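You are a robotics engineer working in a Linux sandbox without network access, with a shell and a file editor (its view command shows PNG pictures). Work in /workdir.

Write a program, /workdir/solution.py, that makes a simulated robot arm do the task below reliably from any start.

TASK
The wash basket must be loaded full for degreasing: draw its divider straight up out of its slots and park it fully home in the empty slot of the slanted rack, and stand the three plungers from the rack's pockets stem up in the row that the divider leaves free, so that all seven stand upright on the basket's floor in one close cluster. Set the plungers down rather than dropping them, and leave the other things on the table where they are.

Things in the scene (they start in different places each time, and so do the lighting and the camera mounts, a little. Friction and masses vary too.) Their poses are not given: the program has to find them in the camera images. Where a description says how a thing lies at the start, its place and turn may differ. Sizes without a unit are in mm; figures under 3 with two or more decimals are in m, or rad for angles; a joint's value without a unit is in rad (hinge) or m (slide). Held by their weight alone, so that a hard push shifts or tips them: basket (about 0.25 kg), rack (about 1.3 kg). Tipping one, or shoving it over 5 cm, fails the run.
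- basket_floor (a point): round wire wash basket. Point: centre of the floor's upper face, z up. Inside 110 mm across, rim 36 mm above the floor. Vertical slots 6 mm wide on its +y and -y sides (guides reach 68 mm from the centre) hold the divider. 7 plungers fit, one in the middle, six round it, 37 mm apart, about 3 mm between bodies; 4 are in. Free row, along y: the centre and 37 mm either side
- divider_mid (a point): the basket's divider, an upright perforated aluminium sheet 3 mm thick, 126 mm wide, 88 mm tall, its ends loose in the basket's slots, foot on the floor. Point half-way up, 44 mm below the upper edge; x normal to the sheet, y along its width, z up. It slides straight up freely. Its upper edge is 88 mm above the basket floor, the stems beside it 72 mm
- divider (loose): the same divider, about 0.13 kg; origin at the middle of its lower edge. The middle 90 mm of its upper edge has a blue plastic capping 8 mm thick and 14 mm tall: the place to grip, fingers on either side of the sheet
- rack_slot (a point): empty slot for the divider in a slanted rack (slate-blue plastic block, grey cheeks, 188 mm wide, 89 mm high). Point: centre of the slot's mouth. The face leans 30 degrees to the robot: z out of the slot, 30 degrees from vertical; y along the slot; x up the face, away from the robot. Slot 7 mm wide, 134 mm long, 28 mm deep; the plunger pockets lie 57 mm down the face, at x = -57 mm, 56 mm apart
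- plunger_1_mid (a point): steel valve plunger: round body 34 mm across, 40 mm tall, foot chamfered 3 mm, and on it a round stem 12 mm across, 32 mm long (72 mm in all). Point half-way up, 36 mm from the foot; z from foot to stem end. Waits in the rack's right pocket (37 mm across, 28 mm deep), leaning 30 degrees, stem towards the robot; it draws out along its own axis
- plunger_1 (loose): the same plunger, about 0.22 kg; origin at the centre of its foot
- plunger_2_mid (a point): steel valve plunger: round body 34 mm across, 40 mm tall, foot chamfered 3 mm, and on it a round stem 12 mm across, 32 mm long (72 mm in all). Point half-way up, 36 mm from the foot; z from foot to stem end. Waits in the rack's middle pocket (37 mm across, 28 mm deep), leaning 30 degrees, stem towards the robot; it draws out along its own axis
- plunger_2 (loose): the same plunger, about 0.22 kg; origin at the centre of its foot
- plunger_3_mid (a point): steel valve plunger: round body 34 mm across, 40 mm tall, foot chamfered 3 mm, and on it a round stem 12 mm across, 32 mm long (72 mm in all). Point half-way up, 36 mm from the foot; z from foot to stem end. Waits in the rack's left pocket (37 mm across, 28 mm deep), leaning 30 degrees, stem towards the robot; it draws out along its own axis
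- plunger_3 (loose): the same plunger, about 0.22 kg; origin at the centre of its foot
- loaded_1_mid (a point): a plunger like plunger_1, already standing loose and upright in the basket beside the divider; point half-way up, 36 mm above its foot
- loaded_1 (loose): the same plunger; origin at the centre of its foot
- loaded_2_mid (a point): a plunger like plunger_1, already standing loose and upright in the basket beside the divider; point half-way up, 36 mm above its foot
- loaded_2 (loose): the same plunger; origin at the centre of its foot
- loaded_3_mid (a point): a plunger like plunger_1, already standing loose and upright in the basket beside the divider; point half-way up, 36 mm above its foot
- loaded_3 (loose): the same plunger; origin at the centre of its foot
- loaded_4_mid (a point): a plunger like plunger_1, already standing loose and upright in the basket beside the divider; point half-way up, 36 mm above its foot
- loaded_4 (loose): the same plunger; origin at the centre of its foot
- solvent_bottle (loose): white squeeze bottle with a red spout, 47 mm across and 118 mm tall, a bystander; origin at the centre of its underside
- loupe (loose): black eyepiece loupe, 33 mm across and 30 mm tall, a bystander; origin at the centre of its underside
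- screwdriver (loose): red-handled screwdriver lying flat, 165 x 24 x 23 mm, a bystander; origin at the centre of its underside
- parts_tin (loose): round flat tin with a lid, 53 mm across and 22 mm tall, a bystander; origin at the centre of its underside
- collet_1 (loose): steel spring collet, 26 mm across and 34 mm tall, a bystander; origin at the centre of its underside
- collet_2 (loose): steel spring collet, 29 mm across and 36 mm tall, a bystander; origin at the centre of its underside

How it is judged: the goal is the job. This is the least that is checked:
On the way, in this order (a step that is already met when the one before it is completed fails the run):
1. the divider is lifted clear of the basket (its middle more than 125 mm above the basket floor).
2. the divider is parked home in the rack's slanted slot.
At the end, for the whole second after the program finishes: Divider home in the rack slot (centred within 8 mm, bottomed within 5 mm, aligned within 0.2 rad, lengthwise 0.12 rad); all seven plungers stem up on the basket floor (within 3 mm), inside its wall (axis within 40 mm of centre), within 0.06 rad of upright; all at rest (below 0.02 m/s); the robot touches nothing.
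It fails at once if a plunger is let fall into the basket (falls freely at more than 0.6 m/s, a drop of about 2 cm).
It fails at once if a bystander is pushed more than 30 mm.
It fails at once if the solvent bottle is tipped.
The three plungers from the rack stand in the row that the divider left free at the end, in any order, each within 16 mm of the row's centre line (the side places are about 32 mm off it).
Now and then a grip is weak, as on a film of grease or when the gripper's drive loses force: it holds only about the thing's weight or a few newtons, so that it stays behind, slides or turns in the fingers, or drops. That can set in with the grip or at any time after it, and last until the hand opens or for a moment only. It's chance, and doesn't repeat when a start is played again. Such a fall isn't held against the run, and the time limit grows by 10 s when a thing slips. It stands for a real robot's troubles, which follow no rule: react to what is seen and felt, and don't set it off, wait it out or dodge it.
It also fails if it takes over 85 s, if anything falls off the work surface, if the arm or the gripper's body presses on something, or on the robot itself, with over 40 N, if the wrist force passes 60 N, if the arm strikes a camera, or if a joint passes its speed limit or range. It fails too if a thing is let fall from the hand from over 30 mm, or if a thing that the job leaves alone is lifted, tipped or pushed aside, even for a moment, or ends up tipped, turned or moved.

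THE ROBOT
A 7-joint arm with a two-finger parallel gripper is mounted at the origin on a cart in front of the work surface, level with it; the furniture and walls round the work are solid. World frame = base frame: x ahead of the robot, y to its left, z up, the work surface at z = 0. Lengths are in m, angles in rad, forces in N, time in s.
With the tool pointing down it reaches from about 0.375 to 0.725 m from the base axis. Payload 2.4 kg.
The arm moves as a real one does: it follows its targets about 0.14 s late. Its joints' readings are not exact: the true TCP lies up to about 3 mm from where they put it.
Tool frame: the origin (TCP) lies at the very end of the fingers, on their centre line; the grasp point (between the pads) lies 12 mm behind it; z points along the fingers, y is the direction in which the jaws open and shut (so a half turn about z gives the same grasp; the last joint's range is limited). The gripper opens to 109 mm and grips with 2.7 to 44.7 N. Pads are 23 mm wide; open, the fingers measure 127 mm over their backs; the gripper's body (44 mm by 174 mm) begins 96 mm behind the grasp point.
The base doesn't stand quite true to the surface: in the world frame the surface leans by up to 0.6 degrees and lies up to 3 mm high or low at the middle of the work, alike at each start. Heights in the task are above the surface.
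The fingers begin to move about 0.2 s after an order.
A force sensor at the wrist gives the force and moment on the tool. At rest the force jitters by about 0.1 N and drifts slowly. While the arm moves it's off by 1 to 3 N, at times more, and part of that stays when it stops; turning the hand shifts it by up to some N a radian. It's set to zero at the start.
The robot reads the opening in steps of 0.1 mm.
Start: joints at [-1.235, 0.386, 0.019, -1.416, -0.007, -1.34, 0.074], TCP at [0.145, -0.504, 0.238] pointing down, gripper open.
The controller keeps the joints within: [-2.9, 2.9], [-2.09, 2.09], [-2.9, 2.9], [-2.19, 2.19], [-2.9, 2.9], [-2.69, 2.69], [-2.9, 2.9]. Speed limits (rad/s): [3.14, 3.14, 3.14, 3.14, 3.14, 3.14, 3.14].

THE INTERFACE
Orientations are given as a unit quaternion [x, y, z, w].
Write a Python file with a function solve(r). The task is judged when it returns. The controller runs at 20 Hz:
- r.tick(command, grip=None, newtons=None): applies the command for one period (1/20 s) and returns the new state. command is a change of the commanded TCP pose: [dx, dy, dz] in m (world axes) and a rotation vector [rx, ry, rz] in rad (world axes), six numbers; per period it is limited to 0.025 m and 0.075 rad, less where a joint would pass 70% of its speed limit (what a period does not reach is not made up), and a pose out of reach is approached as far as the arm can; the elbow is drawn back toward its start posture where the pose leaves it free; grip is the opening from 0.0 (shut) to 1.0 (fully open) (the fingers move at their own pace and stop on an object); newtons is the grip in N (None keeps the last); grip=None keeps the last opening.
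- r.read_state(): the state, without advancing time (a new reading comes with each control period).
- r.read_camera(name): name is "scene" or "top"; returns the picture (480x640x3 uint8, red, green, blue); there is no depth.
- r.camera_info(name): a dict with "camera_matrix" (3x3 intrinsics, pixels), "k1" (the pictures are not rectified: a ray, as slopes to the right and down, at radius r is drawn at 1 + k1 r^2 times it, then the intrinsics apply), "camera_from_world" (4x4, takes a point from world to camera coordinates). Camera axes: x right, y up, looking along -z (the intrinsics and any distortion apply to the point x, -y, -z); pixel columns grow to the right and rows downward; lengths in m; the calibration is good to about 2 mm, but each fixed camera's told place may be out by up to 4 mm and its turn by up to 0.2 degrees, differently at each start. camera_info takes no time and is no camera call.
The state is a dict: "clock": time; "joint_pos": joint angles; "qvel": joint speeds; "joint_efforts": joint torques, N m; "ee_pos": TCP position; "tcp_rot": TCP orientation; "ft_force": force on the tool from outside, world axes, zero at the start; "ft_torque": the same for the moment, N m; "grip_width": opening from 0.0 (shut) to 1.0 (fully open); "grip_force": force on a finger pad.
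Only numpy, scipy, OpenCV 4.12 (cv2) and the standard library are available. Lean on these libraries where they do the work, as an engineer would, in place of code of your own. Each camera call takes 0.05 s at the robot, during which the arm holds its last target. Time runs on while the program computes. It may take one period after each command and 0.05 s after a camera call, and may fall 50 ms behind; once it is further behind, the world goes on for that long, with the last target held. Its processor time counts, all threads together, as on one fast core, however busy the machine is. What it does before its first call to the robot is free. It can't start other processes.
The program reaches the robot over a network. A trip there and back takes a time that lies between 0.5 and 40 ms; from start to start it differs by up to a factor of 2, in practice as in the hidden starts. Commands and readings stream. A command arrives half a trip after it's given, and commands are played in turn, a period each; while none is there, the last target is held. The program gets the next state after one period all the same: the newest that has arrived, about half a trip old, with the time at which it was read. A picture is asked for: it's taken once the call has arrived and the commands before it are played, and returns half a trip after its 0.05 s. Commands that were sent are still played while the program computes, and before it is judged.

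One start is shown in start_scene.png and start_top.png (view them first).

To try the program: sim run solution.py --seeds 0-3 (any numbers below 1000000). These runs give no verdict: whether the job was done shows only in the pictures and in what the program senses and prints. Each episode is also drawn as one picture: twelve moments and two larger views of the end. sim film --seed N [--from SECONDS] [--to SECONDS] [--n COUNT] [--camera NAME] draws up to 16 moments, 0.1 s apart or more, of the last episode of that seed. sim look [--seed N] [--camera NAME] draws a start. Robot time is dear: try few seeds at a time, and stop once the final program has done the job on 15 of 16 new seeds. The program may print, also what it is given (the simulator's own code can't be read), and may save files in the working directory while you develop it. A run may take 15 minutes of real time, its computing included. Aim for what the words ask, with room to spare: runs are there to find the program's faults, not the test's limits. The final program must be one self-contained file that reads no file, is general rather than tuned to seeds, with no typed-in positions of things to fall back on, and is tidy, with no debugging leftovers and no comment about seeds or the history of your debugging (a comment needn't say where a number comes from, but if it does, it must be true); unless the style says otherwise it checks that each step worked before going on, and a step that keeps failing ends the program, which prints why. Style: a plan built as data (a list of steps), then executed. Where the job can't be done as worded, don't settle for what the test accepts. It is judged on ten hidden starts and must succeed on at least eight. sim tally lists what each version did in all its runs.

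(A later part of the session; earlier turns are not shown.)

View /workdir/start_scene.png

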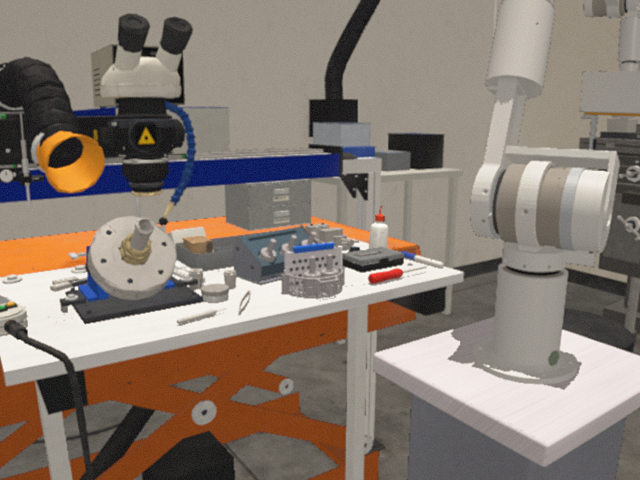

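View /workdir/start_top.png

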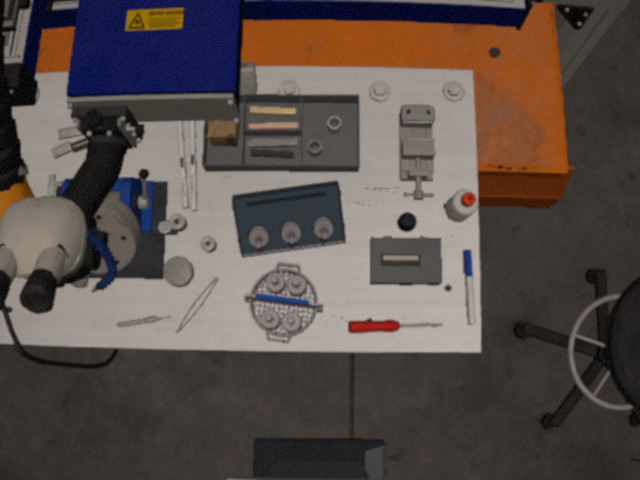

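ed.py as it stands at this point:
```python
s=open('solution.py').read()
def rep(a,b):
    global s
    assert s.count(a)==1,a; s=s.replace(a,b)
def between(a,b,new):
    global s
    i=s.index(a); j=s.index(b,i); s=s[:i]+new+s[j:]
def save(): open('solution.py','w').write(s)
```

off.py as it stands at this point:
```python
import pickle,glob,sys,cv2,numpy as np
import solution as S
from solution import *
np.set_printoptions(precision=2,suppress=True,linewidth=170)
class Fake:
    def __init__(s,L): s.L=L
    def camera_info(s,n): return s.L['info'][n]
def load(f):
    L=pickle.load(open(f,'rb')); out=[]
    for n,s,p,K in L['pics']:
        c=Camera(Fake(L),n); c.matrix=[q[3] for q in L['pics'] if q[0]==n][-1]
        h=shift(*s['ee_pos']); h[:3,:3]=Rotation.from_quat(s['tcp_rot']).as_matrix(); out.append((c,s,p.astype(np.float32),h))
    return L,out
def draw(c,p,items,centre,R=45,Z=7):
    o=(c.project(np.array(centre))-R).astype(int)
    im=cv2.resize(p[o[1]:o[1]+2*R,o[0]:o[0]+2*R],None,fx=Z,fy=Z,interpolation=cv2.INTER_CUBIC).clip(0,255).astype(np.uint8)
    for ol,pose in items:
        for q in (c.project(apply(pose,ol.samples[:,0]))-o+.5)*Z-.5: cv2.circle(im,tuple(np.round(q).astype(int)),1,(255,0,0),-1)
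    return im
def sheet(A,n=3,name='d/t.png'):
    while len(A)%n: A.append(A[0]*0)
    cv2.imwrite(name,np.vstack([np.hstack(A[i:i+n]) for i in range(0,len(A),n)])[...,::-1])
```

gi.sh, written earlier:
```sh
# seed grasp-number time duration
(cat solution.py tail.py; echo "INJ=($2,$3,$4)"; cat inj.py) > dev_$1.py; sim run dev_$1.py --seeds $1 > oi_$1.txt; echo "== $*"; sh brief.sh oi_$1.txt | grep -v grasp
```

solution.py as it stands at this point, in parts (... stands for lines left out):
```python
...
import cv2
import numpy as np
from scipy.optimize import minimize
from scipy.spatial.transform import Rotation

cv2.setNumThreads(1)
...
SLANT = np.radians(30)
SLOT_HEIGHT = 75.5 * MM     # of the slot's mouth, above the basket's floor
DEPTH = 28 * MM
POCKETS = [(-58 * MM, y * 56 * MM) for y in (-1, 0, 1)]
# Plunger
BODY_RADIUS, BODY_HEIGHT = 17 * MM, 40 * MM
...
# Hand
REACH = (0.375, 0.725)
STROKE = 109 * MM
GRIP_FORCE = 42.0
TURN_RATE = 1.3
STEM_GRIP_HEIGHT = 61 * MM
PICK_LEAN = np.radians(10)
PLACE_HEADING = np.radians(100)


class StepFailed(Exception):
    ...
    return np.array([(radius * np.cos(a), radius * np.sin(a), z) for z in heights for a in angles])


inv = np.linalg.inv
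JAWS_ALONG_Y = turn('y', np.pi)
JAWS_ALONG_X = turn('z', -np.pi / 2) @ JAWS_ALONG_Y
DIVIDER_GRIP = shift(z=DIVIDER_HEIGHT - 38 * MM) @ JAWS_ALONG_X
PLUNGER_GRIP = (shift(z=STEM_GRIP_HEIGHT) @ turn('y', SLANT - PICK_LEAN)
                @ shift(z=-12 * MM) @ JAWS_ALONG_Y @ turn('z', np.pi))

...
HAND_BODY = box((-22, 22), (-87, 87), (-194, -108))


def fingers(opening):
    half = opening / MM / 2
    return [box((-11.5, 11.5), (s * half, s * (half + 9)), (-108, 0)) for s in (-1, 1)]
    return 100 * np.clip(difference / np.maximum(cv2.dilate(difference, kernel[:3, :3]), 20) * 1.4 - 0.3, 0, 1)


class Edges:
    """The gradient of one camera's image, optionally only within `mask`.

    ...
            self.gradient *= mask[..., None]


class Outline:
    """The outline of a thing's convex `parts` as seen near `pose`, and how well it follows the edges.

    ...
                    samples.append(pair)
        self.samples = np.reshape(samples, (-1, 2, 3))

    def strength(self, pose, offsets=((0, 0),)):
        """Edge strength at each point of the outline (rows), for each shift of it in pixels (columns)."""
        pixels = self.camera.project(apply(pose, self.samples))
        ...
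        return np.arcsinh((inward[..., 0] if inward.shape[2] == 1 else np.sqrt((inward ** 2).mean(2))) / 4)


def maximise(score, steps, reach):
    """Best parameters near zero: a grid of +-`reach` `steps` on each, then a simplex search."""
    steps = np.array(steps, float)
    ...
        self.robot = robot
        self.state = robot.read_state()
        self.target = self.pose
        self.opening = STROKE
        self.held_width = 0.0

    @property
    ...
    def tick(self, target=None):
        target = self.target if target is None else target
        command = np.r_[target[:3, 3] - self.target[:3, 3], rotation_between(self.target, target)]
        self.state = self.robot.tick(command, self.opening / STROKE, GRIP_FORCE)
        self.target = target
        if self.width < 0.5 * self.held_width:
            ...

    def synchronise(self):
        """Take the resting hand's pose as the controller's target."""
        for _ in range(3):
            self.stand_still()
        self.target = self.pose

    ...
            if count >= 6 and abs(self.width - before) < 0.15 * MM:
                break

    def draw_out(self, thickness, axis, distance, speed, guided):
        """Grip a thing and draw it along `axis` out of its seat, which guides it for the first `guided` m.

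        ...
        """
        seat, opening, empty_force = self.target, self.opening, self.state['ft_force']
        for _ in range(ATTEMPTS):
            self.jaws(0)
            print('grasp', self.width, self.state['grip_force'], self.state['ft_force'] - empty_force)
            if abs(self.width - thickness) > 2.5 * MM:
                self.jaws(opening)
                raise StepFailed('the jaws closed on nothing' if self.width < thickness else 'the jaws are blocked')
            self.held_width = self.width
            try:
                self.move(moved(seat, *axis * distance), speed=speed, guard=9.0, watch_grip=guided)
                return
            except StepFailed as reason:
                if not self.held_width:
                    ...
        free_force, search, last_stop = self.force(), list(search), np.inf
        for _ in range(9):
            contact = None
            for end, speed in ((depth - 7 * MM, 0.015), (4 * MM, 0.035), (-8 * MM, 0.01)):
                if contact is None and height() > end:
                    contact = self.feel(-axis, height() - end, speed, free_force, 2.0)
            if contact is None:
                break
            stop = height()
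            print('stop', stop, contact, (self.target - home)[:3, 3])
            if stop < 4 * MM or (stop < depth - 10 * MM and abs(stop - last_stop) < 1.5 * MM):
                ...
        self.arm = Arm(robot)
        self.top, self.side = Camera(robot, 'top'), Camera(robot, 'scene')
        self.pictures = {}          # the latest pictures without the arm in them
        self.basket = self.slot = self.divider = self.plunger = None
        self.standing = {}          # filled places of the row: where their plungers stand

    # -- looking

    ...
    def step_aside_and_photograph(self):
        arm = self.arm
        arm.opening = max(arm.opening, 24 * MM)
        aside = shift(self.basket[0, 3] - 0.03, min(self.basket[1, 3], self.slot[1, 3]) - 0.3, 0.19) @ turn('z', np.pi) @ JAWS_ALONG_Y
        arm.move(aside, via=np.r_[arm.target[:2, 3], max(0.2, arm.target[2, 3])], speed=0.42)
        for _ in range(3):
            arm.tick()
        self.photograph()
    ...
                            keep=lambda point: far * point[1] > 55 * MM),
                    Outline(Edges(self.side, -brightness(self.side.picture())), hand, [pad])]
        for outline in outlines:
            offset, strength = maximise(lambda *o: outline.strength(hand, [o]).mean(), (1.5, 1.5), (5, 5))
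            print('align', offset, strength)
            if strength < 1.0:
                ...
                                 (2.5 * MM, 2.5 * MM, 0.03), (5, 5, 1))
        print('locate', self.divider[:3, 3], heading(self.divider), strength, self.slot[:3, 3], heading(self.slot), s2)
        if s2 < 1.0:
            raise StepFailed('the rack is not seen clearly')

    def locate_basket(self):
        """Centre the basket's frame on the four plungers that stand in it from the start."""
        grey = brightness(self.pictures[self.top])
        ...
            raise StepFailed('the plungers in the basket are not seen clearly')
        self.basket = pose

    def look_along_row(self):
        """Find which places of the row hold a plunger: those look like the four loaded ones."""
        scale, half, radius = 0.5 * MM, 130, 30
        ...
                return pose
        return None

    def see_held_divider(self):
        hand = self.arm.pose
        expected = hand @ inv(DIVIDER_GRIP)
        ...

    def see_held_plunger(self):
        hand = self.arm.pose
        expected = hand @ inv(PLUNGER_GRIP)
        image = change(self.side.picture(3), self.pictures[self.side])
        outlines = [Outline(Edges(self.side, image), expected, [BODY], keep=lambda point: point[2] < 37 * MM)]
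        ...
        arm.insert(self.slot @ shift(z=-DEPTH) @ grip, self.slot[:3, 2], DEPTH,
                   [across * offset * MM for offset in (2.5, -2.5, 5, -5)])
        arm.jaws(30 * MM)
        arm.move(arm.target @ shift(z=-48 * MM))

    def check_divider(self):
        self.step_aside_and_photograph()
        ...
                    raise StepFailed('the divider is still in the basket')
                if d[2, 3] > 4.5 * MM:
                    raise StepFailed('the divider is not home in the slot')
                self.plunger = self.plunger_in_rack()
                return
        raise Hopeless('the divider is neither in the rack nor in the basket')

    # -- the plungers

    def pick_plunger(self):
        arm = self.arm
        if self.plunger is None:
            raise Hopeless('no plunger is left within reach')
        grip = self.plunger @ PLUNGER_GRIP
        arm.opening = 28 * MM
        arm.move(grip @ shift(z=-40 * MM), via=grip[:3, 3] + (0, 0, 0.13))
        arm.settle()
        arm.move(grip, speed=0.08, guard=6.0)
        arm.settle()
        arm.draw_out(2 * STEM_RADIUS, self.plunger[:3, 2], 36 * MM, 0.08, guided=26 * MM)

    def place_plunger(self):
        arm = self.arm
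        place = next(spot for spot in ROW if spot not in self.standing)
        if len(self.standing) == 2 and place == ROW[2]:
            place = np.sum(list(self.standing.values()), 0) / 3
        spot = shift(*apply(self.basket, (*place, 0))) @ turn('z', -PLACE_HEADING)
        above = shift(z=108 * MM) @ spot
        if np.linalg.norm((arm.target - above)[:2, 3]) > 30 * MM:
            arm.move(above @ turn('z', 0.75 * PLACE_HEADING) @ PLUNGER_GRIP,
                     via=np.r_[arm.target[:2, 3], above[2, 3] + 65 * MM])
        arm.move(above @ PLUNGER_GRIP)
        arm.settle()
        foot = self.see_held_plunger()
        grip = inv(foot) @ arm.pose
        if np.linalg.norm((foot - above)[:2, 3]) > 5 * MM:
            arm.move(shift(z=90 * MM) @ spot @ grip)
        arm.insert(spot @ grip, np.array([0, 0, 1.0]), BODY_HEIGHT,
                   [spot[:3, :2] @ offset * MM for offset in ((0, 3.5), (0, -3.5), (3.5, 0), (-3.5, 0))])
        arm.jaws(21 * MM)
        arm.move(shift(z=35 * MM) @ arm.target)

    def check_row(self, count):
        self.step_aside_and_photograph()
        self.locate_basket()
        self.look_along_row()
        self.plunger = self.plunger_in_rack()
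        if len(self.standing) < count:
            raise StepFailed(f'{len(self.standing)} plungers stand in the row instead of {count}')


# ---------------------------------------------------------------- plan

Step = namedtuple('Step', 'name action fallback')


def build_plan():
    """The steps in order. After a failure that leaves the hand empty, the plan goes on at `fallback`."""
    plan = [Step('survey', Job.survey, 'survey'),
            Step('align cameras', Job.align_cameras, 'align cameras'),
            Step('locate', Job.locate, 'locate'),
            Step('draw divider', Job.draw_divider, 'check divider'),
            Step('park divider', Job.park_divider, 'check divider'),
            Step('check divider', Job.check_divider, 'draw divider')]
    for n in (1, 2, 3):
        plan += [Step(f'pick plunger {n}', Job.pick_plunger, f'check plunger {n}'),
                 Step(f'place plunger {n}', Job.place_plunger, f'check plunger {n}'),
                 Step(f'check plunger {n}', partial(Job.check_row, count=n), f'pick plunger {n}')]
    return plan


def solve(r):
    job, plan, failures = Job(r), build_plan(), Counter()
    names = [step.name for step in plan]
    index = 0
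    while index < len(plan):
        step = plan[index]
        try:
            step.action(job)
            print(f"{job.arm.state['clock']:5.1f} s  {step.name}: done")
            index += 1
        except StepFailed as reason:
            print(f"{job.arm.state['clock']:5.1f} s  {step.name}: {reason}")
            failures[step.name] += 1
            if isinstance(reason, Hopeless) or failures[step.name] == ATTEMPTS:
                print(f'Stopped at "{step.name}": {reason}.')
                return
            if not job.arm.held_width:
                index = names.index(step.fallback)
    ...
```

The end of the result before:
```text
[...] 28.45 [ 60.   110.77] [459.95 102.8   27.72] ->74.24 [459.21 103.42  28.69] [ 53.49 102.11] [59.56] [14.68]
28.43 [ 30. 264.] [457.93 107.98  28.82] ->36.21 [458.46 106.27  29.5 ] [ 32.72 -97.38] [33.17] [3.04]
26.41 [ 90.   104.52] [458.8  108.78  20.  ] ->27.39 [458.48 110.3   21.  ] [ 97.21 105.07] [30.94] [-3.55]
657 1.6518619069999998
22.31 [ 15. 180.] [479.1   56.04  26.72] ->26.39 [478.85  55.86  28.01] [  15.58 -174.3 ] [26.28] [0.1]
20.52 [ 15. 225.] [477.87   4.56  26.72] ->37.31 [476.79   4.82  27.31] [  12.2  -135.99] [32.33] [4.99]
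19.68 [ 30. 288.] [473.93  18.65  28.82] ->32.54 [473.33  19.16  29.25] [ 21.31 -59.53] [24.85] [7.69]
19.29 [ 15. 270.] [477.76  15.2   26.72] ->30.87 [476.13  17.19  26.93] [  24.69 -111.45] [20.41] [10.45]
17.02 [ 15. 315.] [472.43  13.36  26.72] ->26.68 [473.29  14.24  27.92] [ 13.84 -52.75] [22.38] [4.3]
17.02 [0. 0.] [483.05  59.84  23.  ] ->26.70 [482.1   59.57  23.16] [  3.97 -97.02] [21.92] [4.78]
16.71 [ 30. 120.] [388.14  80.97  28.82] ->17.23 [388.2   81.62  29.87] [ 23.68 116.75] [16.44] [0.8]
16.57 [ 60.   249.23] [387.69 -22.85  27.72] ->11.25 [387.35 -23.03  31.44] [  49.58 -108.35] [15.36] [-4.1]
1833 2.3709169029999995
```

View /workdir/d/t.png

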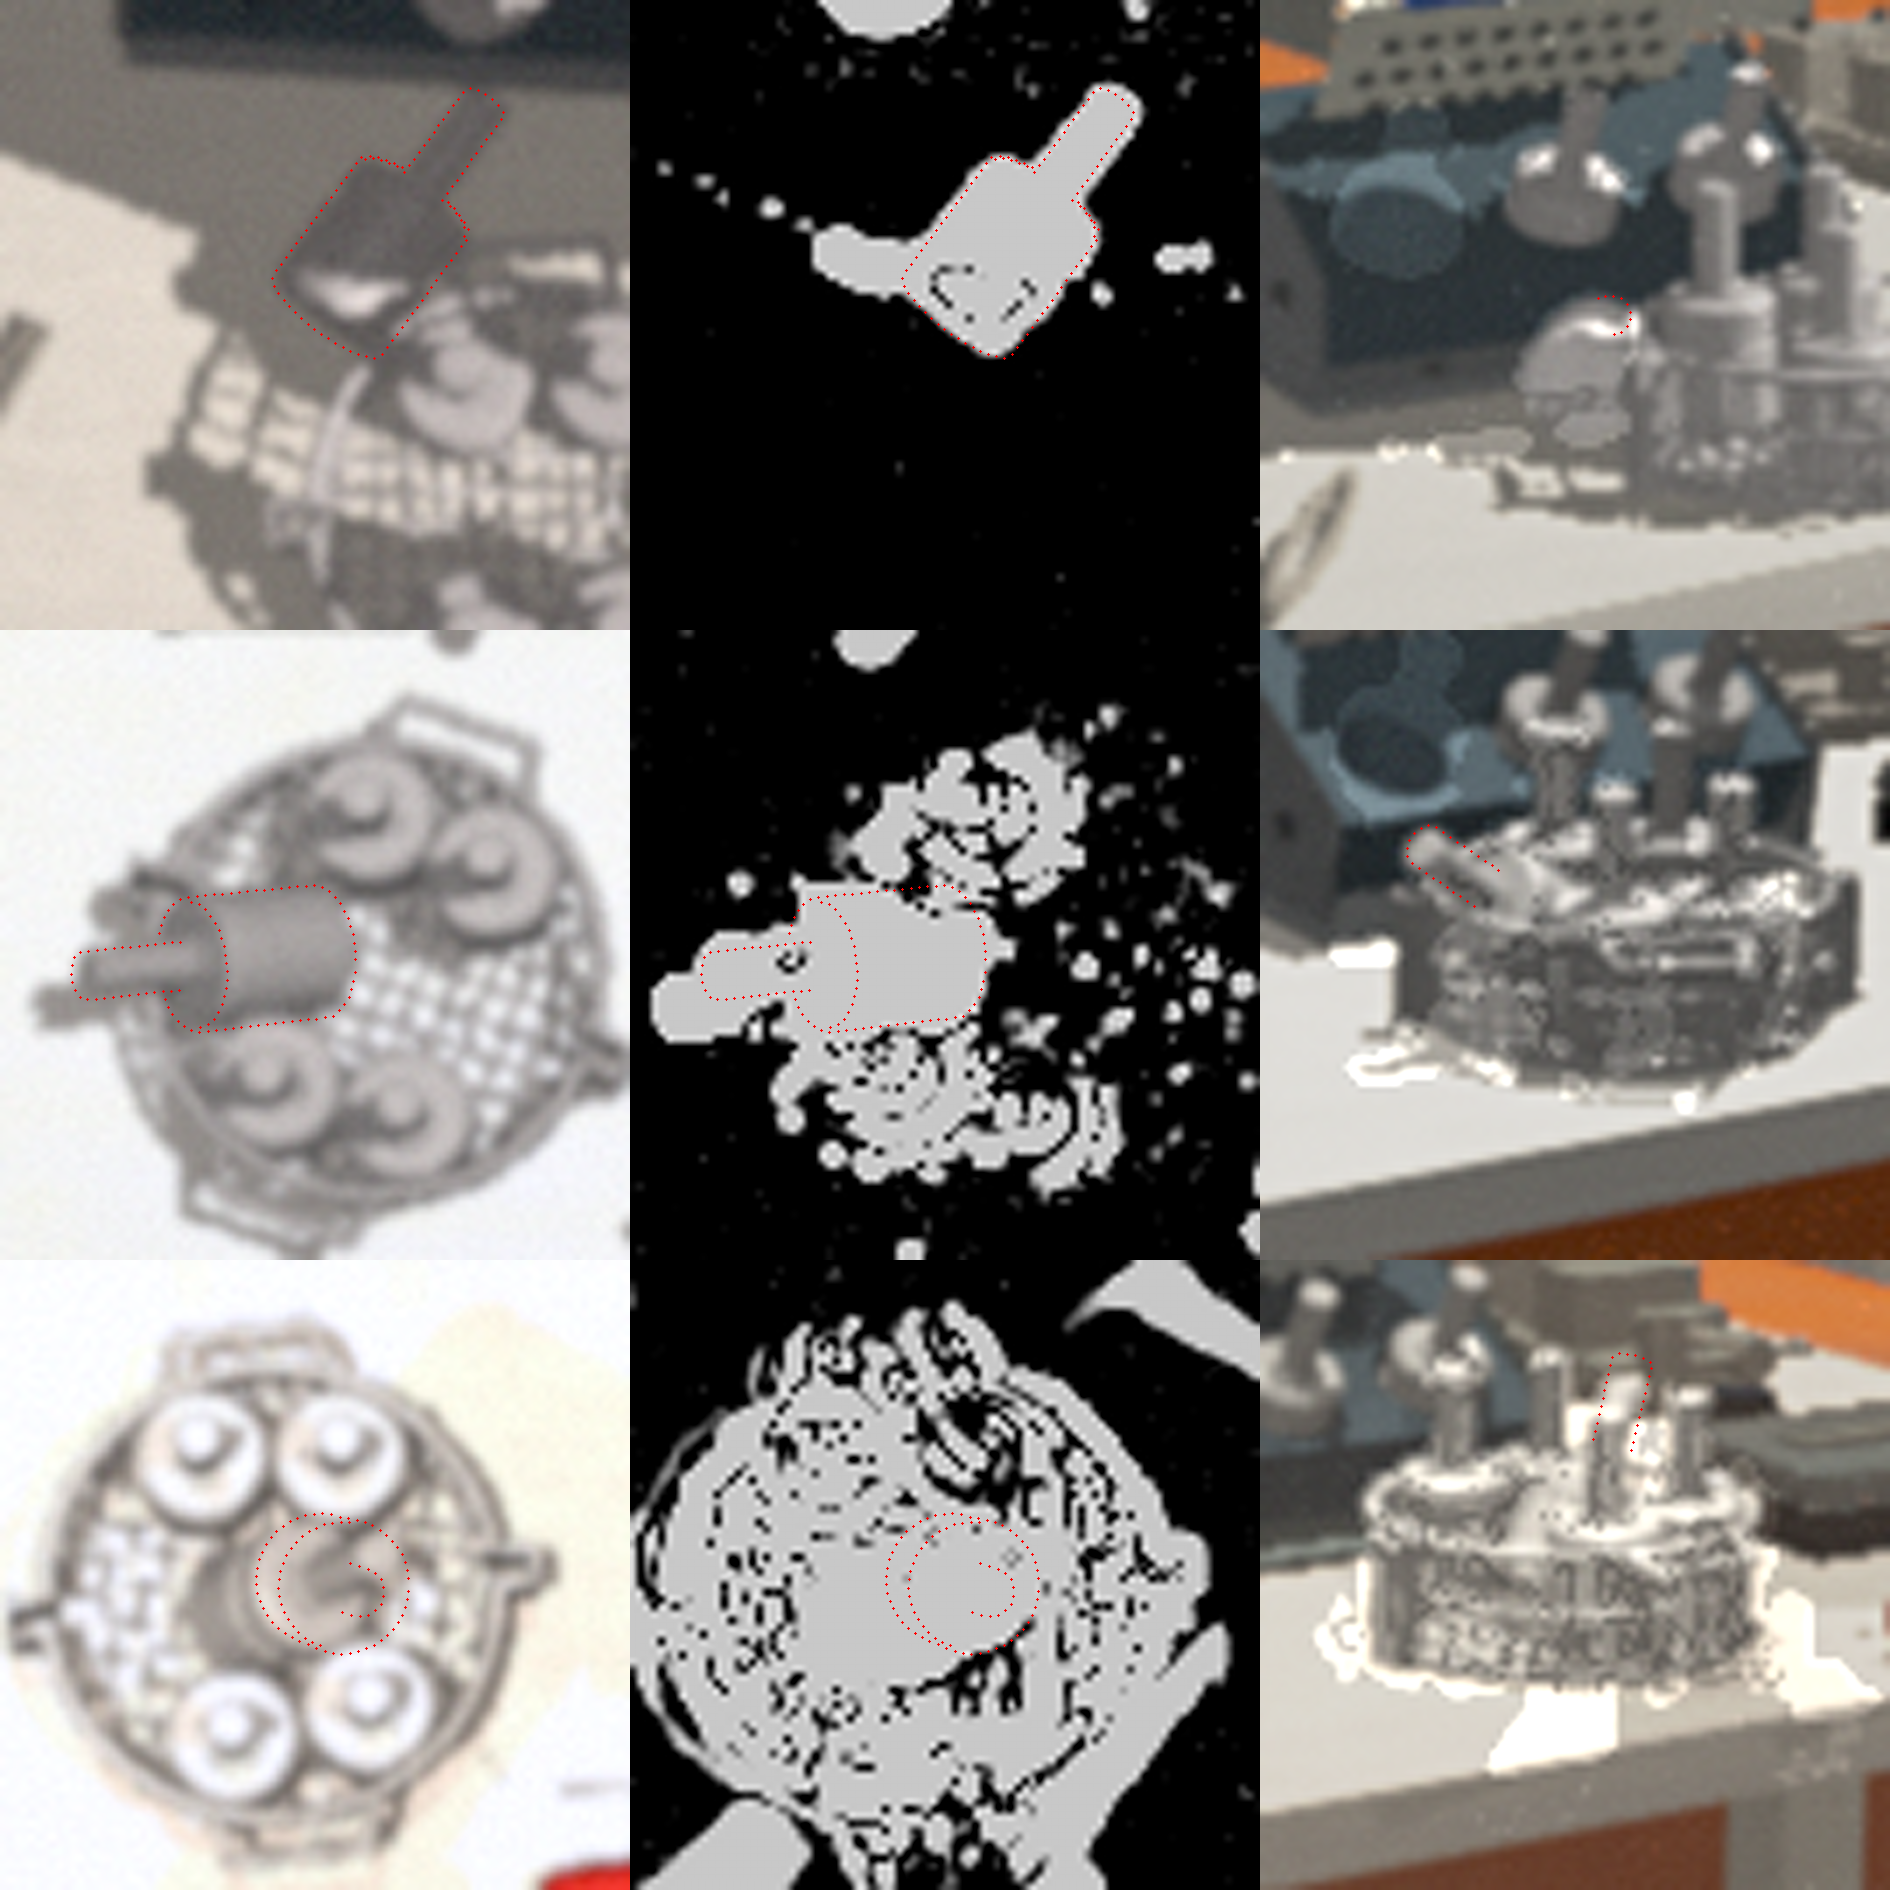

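```bash
cd /workdir; python3 - <<'E'
from ed import *
import ed
between("PLUNGER_GRIP = (","\n\nCAPPING =","")
rep('''def fingers(opening):''','''def plunger_grip(angle):
    """The hand's pose on a plunger's stem, its fingers at `angle` to the stem."""
    return shift(z=STEM_GRIP_HEIGHT) @ turn('y', angle) @ shift(z=-12 * MM) @ JAWS_ALONG_Y


def fingers(opening):''')
rep("JAWS_ALONG_Y = turn('y', np.pi)\nJAWS_ALONG_X = turn('z', -np.pi / 2) @ JAWS_ALONG_Y","JAWS_ALONG_Y = turn('x', np.pi)\nJAWS_ALONG_X = turn('z', np.pi / 2) @ JAWS_ALONG_Y")
rep("PICK_LEAN = np.radians(10)\nPLACE_HEADING = np.radians(100)\n",'''PICK_LEAN = np.radians(10)          # the elbow's range keeps the hand from leaning as far as the pockets
STEM_ANGLE = SLANT - PICK_LEAN
PLACE_HEADING = np.radians(-100)    # in which the scene camera looks along the jaws and sees any slip
''')
rep("GRIP_FORCE = 42.0\n","GRIP_FORCE, LIGHT_GRIP_FORCE = 42.0, 3.0\n")
rep("        self.opening = STROKE\n","        self.opening, self.grip_force = STROKE, GRIP_FORCE\n")
rep("self.opening / STROKE, GRIP_FORCE)","self.opening / STROKE, self.grip_force)")
# outline geometry as a free function
between("class Outline:","    def strength(",'''def contour(camera, pose, parts, hidden_by=(), keep=None):
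    """Pairs of close points along the outline of a thing's convex `parts`, as seen with it at `pose`.

    `hidden_by` are convex bodies in front of it, in world coordinates; `keep` selects among the points.
    """
    shapes = [camera.project(points).astype(np.float32)
              for points in [apply(pose, part) for part in parts] + list(hidden_by)]
    hulls = [cv2.convexHull(shape) for shape in shapes]
    samples = []
    for i, (part, shape) in enumerate(zip(parts, shapes)):
        ring = cv2.convexHull(shape, returnPoints=False).ravel()
        ring = np.r_[ring, ring[0]]
        way = np.r_[0, np.cumsum(np.linalg.norm(np.diff(shape[ring], axis=0), axis=1))]
        steps = np.arange(0.6, way[-1] - 0.1, 1.2)[:, None] + (0, 0.02)
        pairs = np.dstack([np.interp(steps, way, values) for values in part[ring].T])
        for pair, pixel in zip(pairs, camera.project(apply(pose, pairs[:, 0]))):
            covered = any(cv2.pointPolygonTest(hull, tuple(pixel), True) > -0.5
                          for j, hull in enumerate(hulls) if j != i)
            if not covered and (keep is None or keep(pair[0])):
                samples.append(pair)
    return np.reshape(samples, (-1, 2, 3))


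def read_along(camera, image, pairs, offsets):
    """Values of `image` at pairs of close world points, and the pairs' directions in the picture.

    Rows belong to the pairs, columns to the pixel `offsets` by which they are all shifted.
    """
    pixels = camera.project(pairs)
    along = pixels[:, 1:] - pixels[:, :1]
    along = (along / np.linalg.norm(along, axis=2, keepdims=True)).astype(np.float32)
    return cv2.remap(image, (pixels[:, :1] + offsets).astype(np.float32), None, cv2.INTER_LINEAR), along


class Outline:
    """A thing's `contour` in one image, and how well it follows the image's edges at nearby poses.

    A one-channel image must be higher inside the thing than around it; in a colour one any edge counts.
    """

    def __init__(self, camera, image, pose, parts, hidden_by=(), keep=None):
        self.camera, self.gradient = camera, gradient(image)
        self.samples = contour(camera, pose, parts, hidden_by, keep)

''')
between("class Edges:","def contour(",'''def gradient(image):
    return np.dstack([cv2.Sobel(image, -1, *order, scale=1 / 8) for order in ((1, 0), (0, 1))])


''')
between("    def strength(","def maximise(",'''    def strength(self, pose, offset=(0, 0)):
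        values, along = read_along(self.camera, self.gradient, apply(pose, self.samples), [offset])
        gx, gy = np.split(values, 2, axis=2)
        inward = (gy * along[..., :1] - gx * along[..., 1:])[:, 0]
        return np.arcsinh((inward[:, 0] if inward.shape[1] == 1 else np.sqrt((inward ** 2).mean(1))) / 4)


class Newcomer:
    """Evidence, in one camera, of a plunger that is in `picture` but was not in the one `before`."""

    def __init__(self, camera, picture, before):
        self.camera = camera
        difference = np.linalg.norm(cv2.GaussianBlur(picture - before, (0, 0), 0.7), axis=2)
        self.changed = np.clip((difference - 3) / 5, 0, 1)
        shading = 100 * cv2.GaussianBlur(np.log(brightness(picture) + 10), (0, 0), 0.5)
        self.layers = np.dstack([gradient(shading), self.changed, cv2.dilate(self.changed, np.ones((3, 3)))])

    def scorer(self, pose, stem_only=False):
        """A score for poses near `pose`: new, clean edges around a new surface that is even along its axis."""
        camera, stem = self.camera, [apply(pose, STEM)]
        eye = apply(inv(pose), camera.position)
        edges = [contour(camera, pose, [STEM], keep=lambda point: point[2] > BODY_HEIGHT + 3 * MM)]
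        if not stem_only:
            edges += [contour(camera, pose, [BODY], stem),
                      contour(camera, pose, PLUNGER_FACES[:1], stem, keep=lambda point: point[:2] @ eye[:2] > 0)]
        edges = np.concatenate(edges)
        mantle = np.array([(radius * np.sqrt(1 - u * u), radius * u, z * MM)
                           for radius, count, heights in ((BODY_RADIUS, 9, range(6, 36, 3)),
                                                          (STEM_RADIUS, 3, range(46, 69, 3)))
                           for u in np.linspace(-0.75, 0.75, count) for z in heights])
        mantle = apply(turn('z', np.arctan2(eye[1], eye[0])), mantle)[:, None] + [(0, 0, 0), (0, 0, 0.1 * MM)]
        mantle_weight = 0.0 if stem_only else 0.6 * np.hypot(*eye[:2]) / np.linalg.norm(eye)

        def read(pairs, offsets):
            values, along = read_along(camera, self.layers, pairs, offsets)
            gx, gy, changed, near_change = np.moveaxis(values, 2, 0)
            tx, ty = np.moveaxis(along, 2, 0)
            return np.abs(gy * tx - gx * ty), np.abs(gx * tx + gy * ty), changed, near_change

        def score(trial, offsets=((0, 0),)):
            across, along, _, near_change = read(apply(trial, edges), offsets)
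            total = (near_change * np.tanh((across - 1.5 * along) / 3).clip(-0.3, 1) - 0.15).sum(0)
            _, along, changed, _ = read(apply(trial, mantle), offsets)
            return total + mantle_weight * (changed - 0.5 - 1.2 * np.tanh(along / 4)).sum(0)

        return score


''')
import re
ed.s=re.sub(r"Outline\(Edges\((self\.top|self\.side|camera), (-?brightness\(self\.\w+\.picture\(\)\)|-?\w+\(\w+\)|-?\w+)\), ",r"Outline(\1, \2, ",ed.s)
rep("outline.strength(hand, [o])","outline.strength(hand, o)")
rep("(4 * MM, 0.035), (-8 * MM, 0.01))","(4 * MM, 0.035), (-12 * MM, 0.01))")
rep("            if contact is None:\n                break\n            stop = height()","            stop = height()")
rep('''        self.standing = {}          # filled places of the row: where their plungers stand
''','''        self.reference = {}         # such pictures from when everything was last in order
        self.aside = None           # where the hand is out of the cameras' way
        self.stem_angle = STEM_ANGLE
        self.standing = {}          # filled places of the row: where their plungers stand
''')
between("        aside = shift(","        for _ in range(3):\n            arm.tick()",'''        arm.move(arm.target @ shift(z=-45 * MM))
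        arm.move(self.aside, via=np.r_[arm.target[:2, 3], max(0.2, arm.target[2, 3])], speed=0.42)
''')
rep('''            raise StepFailed('the rack is not seen clearly')
''','''            raise StepFailed('the rack is not seen clearly')
        self.aside = shift(self.basket[0, 3] - 0.03, min(self.basket[1, 3], self.slot[1, 3]) - 0.3, 0.19) @ JAWS_ALONG_Y
''')
between("    def look_along_row","    def see_held_divider",'''    def match_plungers(self, spots):
        """For each spot in the basket: how much it looks like the four loaded plungers, and where exactly."""
        scale, half, radius, reach = 0.5 * MM, 130, 30, 12
        grid = (np.moveaxis(np.mgrid[:2 * half + 1, :2 * half + 1], 0, -1) - half) * scale
        pixels = self.top.project(apply(self.basket, np.dstack([grid, np.full(grid.shape[:2], BODY_HEIGHT)])))
        plan_view = cv2.remap(brightness(self.pictures[self.top]), pixels.astype(np.float32), None, cv2.INTER_CUBIC)

        def window(image, spot, size):
            row, column = np.round(np.array(spot) / scale).astype(int) + len(image) // 2
            return image[row - size:row + size + 1, column - size:column + size + 1]

        template = np.mean([window(plan_view, spot, radius) for spot in LOADED], 0)
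        disc = cv2.getStructuringElement(cv2.MORPH_ELLIPSE, template.shape)
        likeness = cv2.matchTemplate(plan_view, template, cv2.TM_CCOEFF_NORMED, mask=disc)
        for spot in spots:
            _, best, _, where = cv2.minMaxLoc(window(likeness, spot, reach))
            print('row', np.array(spot) + (np.array(where[::-1]) - reach) * scale, best)
            yield spot, best, np.array(spot) + (np.array(where[::-1]) - reach) * scale

    def plungers_in_rack(self):
        """The poses of the plungers that wait in their pockets."""
        grey, poses = brightness(self.pictures[self.top]), []
        for pocket in POCKETS:
            seat = self.slot @ shift(*pocket, -DEPTH)
            outline = Outline(self.top, grey, seat, [BODY_ABOVE_POCKET, STEM])
            pose, strength = fit_pose([outline], lambda x, y: seat @ shift(x, y), (1.5 * MM, 1.5 * MM), (2, 2))
            print('pocket', (inv(seat) @ pose)[:2, 3], strength)
            if strength > 0.9 and np.linalg.norm((pose - seat)[:3, 3]) < 6 * MM:
                poses.append(pose)
        return poses

    def find_fallen_plunger(self):
        """Search what has changed in and around the basket for a plunger at any tilt."""
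        top, side = (Newcomer(camera, self.pictures[camera], self.reference[camera]) for camera in (self.top, self.side))
        mask = (cv2.blur(top.changed, (9, 9)) > 0.6).astype(np.uint8)
        face = self.top.project(apply(self.slot, box((-82, 20), (-94, 94), (0, 12))))
        cv2.fillConvexPoly(mask, cv2.convexHull(face.astype(np.int32)), 0)
        pixels = np.argwhere(mask)[::2, ::-1].astype(float)
        if len(pixels):
            spots = apply(inv(self.basket), self.top.on_plane(pixels, 25 * MM))[:, :2]
            taken = LOADED + list(self.standing.values())
            pixels = pixels[(np.linalg.norm(spots, axis=1) < 0.2) & (cdist(spots, taken).min(1) > 22 * MM)]
        if not len(pixels):
            raise Hopeless('the fallen plunger is not to be seen')

        middle, guesses = BODY_HEIGHT / 2, []
        for tilt in np.radians(np.arange(0, 91, 15)):
            height = self.basket[2, 3] + middle * np.cos(tilt) + (BODY_RADIUS - 1 * MM) * np.sin(tilt)
            centre = self.top.on_plane(np.median(pixels, 0), height)[0]
            for bearing in np.linspace(0, 2 * np.pi, 1 + int(30 * np.sin(tilt)), endpoint=False):
                pose = shift(*centre) @ turn('z', bearing) @ turn('y', tilt) @ shift(z=-middle)
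                scores = top.scorer(pose)(pose, pixels - self.top.project(centre))
                guesses.append((scores.max(), moved(pose, *self.top.on_plane(pixels[scores.argmax()], height)[0] - centre)))

        fits = []
        for _, guess in sorted(guesses, key=lambda g: -g[0])[:8]:
            sight = self.top.position - guess[:3, 3]
            scorers = top.scorer(guess), side.scorer(guess, stem_only=True)

            def pose_of(x, y, lift, roll, pitch):
                return (moved(guess, *sight / sight[2] * abs(lift) + (x, y, 0))
                        @ about(middle, turn('x', roll) @ turn('y', pitch)))

            parameters, score = maximise(lambda *p: sum(s(pose_of(*p))[0] for s in scorers) - 0.6 * abs(p[2]) / MM,
                                         (2 * MM, 2 * MM, 8 * MM, 0.12, 0.12), (0, 0, 3, 1, 1))
            fits.append((score, pose_of(*parameters)))
        score, pose = max(fits, key=lambda f: f[0])
        print('fallen', score, apply(pose, (0, 0, middle)), pose[:3, 2])
        if score < 15:
            raise Hopeless('the fallen plunger is not to be seen')
        return pose

''')
rep("from scipy.spatial.transform","from scipy.spatial.distance import cdist\nfrom scipy.spatial.transform")
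rep("POCKETS = [(-58 * MM, y * 56 * MM) for y in (-1, 0, 1)]","POCKETS = [(-58 * MM, y * 56 * MM) for y in (1, -1, 0)]")
rep("expected = hand @ inv(PLUNGER_GRIP)","expected = hand @ inv(plunger_grip(self.stem_angle))")
rep("        arm.move(arm.target @ shift(z=-48 * MM))\n","")
rep("                self.plunger = self.plunger_in_rack()\n","                self.reference, self.waiting = self.pictures, self.plungers_in_rack()\n")
rep("self.basket = self.slot = self.divider = self.plunger = None","self.basket = self.slot = self.divider = None\n        self.waiting = []           # poses of the plungers in the rack\n        self.fallen = None          # pose of a plunger that has fallen")
between("    def pick_plunger","# ---------------------------------------------------------------- plan",'''    def pick_plunger(self):
        if self.fallen is not None:
            self.pick_fallen_plunger()
            return
        if not self.waiting:
            raise Hopeless('no plunger is seen in the rack')
        arm, plunger = self.arm, self.waiting[0]
        self.stem_angle = STEM_ANGLE
        grip = plunger @ plunger_grip(STEM_ANGLE)
        arm.opening = 28 * MM
        arm.move(grip @ shift(z=-40 * MM), via=grip[:3, 3] + (0, 0, 0.13))
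        arm.settle()
        arm.move(grip, speed=0.08, guard=6.0)
        arm.settle()
        arm.draw_out(2 * STEM_RADIUS, plunger[:3, 2], 36 * MM, 0.08, guided=26 * MM)

    def pick_fallen_plunger(self):
        """Take it by the stem from above. A lying one is raised in a light grip, so that it swings upright."""
        arm, axis = self.arm, self.fallen[:3, 2]
        yaw = (np.arctan2(axis[1], axis[0]) + np.pi / 2) % np.pi - np.pi / 2
        tilt = np.arctan2(axis[:2] @ (np.cos(yaw), np.sin(yaw)), axis[2])
        self.stem_angle = np.clip(tilt + STEM_ANGLE, -PICK_LEAN, PICK_LEAN) - tilt
        grip = shift(*self.fallen[:3, 3]) @ turn('z', yaw) @ turn('y', tilt) @ plunger_grip(self.stem_angle)
        arm.opening = 28 * MM
        arm.move(grip @ shift(z=grip[2, 3] - 0.14), via=np.r_[grip[:2, 3], 0.2])
        arm.settle()
        arm.move(grip @ shift(z=-35 * MM), speed=0.1, guard=6.0)
        arm.settle()
        arm.feel(grip[:3, 2], 35 * MM, 0.035, arm.force(), 3.0)
        if abs(self.stem_angle) > np.radians(40):
            arm.swing_up(2 * STEM_RADIUS, (UP - axis) * 50 * MM)
            self.stem_angle = np.copysign(STEM_ANGLE, self.stem_angle)
            arm.move(moved(arm.target, 0, 0, 0.15 - arm.target[2, 3]), speed=0.12, guard=9.0)
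        else:
            arm.draw_out(2 * STEM_RADIUS, UP, 0.15 - arm.target[2, 3], 0.1, guided=0.0)

    def place_plunger(self):
        arm = self.arm
        place = next(spot for spot in ROW if spot not in self.standing)
        aim = place if any(place) else np.sum(list(self.standing.values()), 0) / 3
        yaw = PLACE_HEADING + np.pi * (self.stem_angle < 0)
        spot = shift(*apply(self.basket, (*aim, 0))) @ turn('z', yaw)
        above, grip = shift(z=108 * MM) @ spot, plunger_grip(self.stem_angle)
        if abs(heading(arm.target @ inv(grip)) - yaw) > np.pi / 4:
            arm.move(above @ turn('z', -0.75 * yaw) @ grip, via=np.r_[arm.target[:2, 3], above[2, 3] + 65 * MM])
        arm.move(above @ grip)
        arm.settle()
        foot = self.see_held_plunger()
        grip = inv(foot) @ arm.pose
        if np.linalg.norm((foot - above)[:2, 3]) > 5 * MM:
            arm.move(shift(z=90 * MM) @ spot @ grip)
        arm.insert(spot @ grip, UP, BODY_HEIGHT,
                   [spot[:3, :2] @ offset * MM for offset in ((0, 3.5), (0, -3.5), (3.5, 0), (-3.5, 0))])
        arm.jaws(21 * MM)
        self.standing[place] = aim

    def check_row(self, count):
        self.step_aside_and_photograph()
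        self.locate_basket()
        # A plunger that was felt to reach the floor needs less proof than one that fell into its place.
        self.standing = {place: found for place, likeness, found in self.match_plungers(ROW)
                         if (likeness > 0.3 if place in self.standing
                             else likeness > 0.8 and np.linalg.norm(found - place) < 4 * MM)}
        self.waiting, self.fallen = self.plungers_in_rack(), None
        if len(self.standing) >= count:
            self.reference = self.pictures
        elif len(self.standing) + len(self.waiting) >= len(ROW):
            raise StepFailed('the plunger is still in the rack')
        else:
            self.fallen = self.find_fallen_plunger()
            raise StepFailed('a plunger has fallen')

    def check_loaded(self):
        if any(likeness < 0.3 for _, likeness, _ in self.match_plungers(LOADED)):
            raise Hopeless('one of the four plungers that were already loaded is not seen standing')


''')
rep("f'pick plunger {n}')]\n    return plan","f'pick plunger {n}')]\n    return plan + [Step('check loaded plungers', Job.check_loaded, 'check loaded plungers')]")
rep("inv = np.linalg.inv\n","inv = np.linalg.inv\nUP = np.array([0.0, 0.0, 1.0])\n")
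between("            self.jaws(0)\n            print('grasp'","            try:\n                self.move(moved(seat",'''            self.grasp(thickness)
''')
rep('''    def draw_out(self''','''    def grasp(self, thickness):
        opening = self.opening
        self.jaws(0)
        print('grasp', self.width, self.state['grip_force'], self.state['ft_force'])
        if abs(self.width - thickness) > 2.5 * MM:
            self.jaws(opening)
            raise StepFailed('the jaws did not close on it')
        self.held_width = self.width

    def swing_up(self, thickness, travel):
        """Grip a thing and raise it by `travel` so lightly that its weight turns it between the pads."""
        self.grasp(thickness)
        self.grip_force = LIGHT_GRIP_FORCE
        try:
            self.stand_still()
            self.move(moved(self.target, *travel), speed=0.05, guard=9.0)
            self.stand_still()
        finally:
            self.grip_force = GRIP_FORCE
        self.stand_still()

    def draw_out(self''')
save()
E
python3 - <<'E'
import solution as S,numpy as np
print(S.JAWS_ALONG_X[:3,:3].round(2)+0,S.JAWS_ALONG_Y[:3,:3].round(2)+0)
E
cat > t8.py <<'E'
from off import *
import solution as S,time
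A=[]
for f in sys.argv[1:]:
    L,P=load(f); idx=[i for i,q in enumerate(P) if q[0].name=='top' and q[3][1,3]<-.15 and i>1]; i0,i1=idx[0],idx[1]
    top,side=P[i0][0],P[i0+1][0]
    class J(Job):
        def __init__(s): pass
        def photograph(s): pass
    j=J(); j.top,j.side=top,side; j.pictures={top:P[0][2],side:P[1][2]}; j.survey(); j.locate(); j.pictures={top:P[i1][2],side:P[i1+1][2]}; j.reference={top:P[i0][2],side:P[i0+1][2]}; j.locate_basket(); j.standing={}
    t=time.process_time(); q=j.find_fallen_plunger(); print(time.process_time()-t)
    A+=[draw(c,j.pictures[c]*1.3,[(Outline(c,j.pictures[c],q,[x]),q) for x in(BODY,STEM)],q[:3,3],R=40,Z=6) for c in(top,side)]
sheet(A,4)
E
python3 t8.py d/r_216045686.pkl d/r_216104973.pkl d/r_216180617.pkl | grep -v -E "blob|locate|basket"; mv d/r_* d/old/
sed -i "s/^(cat solution.py tail.py;/(sed 's|for n in (1, 2, 3):|for n in (1,):|' solution.py; cat tail.py;/" gi.sh
sh gi.sh 20 2 1.2 0.4; sh gi.sh 21 2 1.55 0.4; sh gi.sh 22 2 1.9 0.4;  sh gi.sh 25 2 2.8 0.4
```

```text
[[ 0.  1.  0.]
 [ 1.  0.  0.]
 [ 0.  0. -1.]] [[ 1.  0.  0.]
 [ 0. -1.  0.]
 [ 0.  0. -1.]]
fallen 63.865105048421775 [0.51 0.1  0.02] [ 0.79 -0.59 -0.17]
1.2443659139999999
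fallen 75.07549720295157 [0.46 0.1  0.03] [-0.17  0.75  0.64]
1.5426975769999998
fallen 39.42411880472316 [0.48 0.01 0.02] [-0.15 -0.06  0.99]
2.2429778759999994
== 20 2 1.2 0.4
seed 20: ran (48.46 s, 1.76 s of it while the program computed)
  peaks (forces smoothed over 0.04 s; joint_speed as a share of its limit): {'wrist_N': 32.1, 'joint_speed': 0.54}
    blob divider 0.0689
    blob rack 0.0489
    divider [-0.0019 -0.0002  0.    ] 3.4565e-18
    stop -0.0007 [-3.2257  0.8956  3.966 ] [ 0.0007 -0.0003 -0.0005]
    parked [ 0.     -0.0003  0.0005] [ 0.0108 -0.0011  0.    ] 2.8017
     23.3 s  place plunger 1: it slipped out of the fingers
    fallen 55.3254 [0.4891 0.1346 0.0254] [-0.7475 -0.4568  0.4823]
     25.1 s  check plunger 1: a plunger has fallen
    plunger [-0.0176  0.     -0.0047] 0.1949
    stop 0.0419 [-0.557   0.1565  3.8853] [0.0003 0.0003 0.0419]
    stop 0.0026 [ 0.2227 -0.6454  6.0052] [ 0.0036 -0.0007  0.0026]
    The divider is parked and the basket is full.
     [-0.034   0.0185] 0.9477       [ 0.0325 -0.0195] 0.8754       [0.0335 0.02  ] 0.9209
    saved d/r_217132450.pkl
1 run
== 21 2 1.55 0.4
seed 21: ran (48.56 s, 5.92 s of it while the program computed)
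  peaks (forces smoothed over 0.04 s; joint_speed as a share of its limit): {'wrist_N': 19.22, 'joint_speed': 0.48}
    blob divider 0.0928
    blob rack 0.0284
    divider [ 0.0001 -0.0011  0.    ] -5.0761e-18
    stop -0.0005 [-2.311  -0.4134  2.984 ] [ 0.0004  0.     -0.0004]
    parked [-0.      0.0004  0.0005] [ 0.0037 -0.0089  0.    ] 2.5555
     23.5 s  place plunger 1: it slipped out of the fingers
    fallen 63.6928 [0.4539 0.0747 0.0243] [-0.3245 -0.9317  0.1635]
     25.4 s  check plunger 1: a plunger has fallen
     33.3 s  pick plunger 1: the jaws did not close on it
    fallen 67.5267 [0.4585 0.0761 0.0181] [-0.2573 -0.9662 -0.0183]
     35.3 s  check plunger 1: a plunger has fallen
     42.9 s  pick plunger 1: the jaws did not close on it
    fallen 67.9237 [0.4625 0.0763 0.0185] [-0.1991 -0.9784 -0.0554]
     44.9 s  check plunger 1: a plunger has fallen
    Stopped at "check plunger 1": a plunger has fallen.
      
    saved d/r_217231236.pkl
1 run
== 22 2 1.9 0.4
seed 22: ran (54.23 s, 7.24 s of it while the program computed)
  peaks (forces smoothed over 0.04 s; joint_speed as a share of its limit): {'wrist_N': 46.44, 'joint_speed': 0.54}
    blob divider 0.0747
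    blob rack 0.0718
    divider [-0.001  -0.0002 -0.0059] 3.6462e-20
    stop -0.0007 [-2.561   0.8107  3.04  ] [ 0.0005  0.0007 -0.0006]
    parked [0.     0.0003 0.002 ] [ 0.0041 -0.0043  0.    ] 2.7996
     23.9 s  place plunger 1: it slipped out of the fingers
    fallen 40.0787 [0.4802 0.0298 0.0202] [ 0.1306 -0.9862 -0.1018]
     25.8 s  check plunger 1: a plunger has fallen
    resync [ 0.0006 -0.0017  0.0031]
     36.0 s  pick plunger 1: the jaws did not close on it
    fallen 49.4631 [0.4774 0.0299 0.0243] [ 0.0658 -0.9808 -0.1836]
     38.1 s  check plunger 1: a plunger has fallen
    resync [-0.0006  0.0019 -0.0039]
     48.1 s  pick plunger 1: the jaws did not close on it
    fallen 46.8968 [0.4771 0.0313 0.0228] [ 0.1856 -0.9675 -0.1719]
     50.3 s  check plunger 1: a plunger has fallen
    Stopped at "check plunger 1": a plunger has fallen.
      
    saved d/r_217355516.pkl
1 run
== 25 2 2.8 0.4
seed 25: ran (47.8 s, 2.25 s of it while the program computed)
  peaks (forces smoothed over 0.04 s; joint_speed as a share of its limit): {'wrist_N': 7.1, 'joint_speed': 0.49}
    blob divider 0.0964
    blob rack 0.0591
    divider [-0.002   0.0009  0.    ] 3.0070e-18
    stop -0.0001 [-3.7758  1.6439  5.1472] [ 0.0002 -0.0004 -0.    ]
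    parked [-0.     -0.0018  0.0014] [-0.0018  0.0029  0.    ] 2.5942
     26.1 s  place plunger 1: it slipped out of the fingers
    fallen 55.1166 [0.4504 0.0532 0.0218] [-0.1041 -0.012   0.9945]
     28.5 s  check plunger 1: a plunger has fallen
    plunger [-0.0014  0.     -0.0009] 1.1341e-19
    stop 0.0011 [-0.4316 -0.4084  5.9745] [ 0.0002 -0.0001  0.0012]
    The divider is parked and the basket is full.
     [-0.0365  0.017 ] 0.7413       [ 0.032 -0.018] 0.8501       [0.0335 0.018 ] 0.7844
    saved d/r_217471356.pkl
1 run
```

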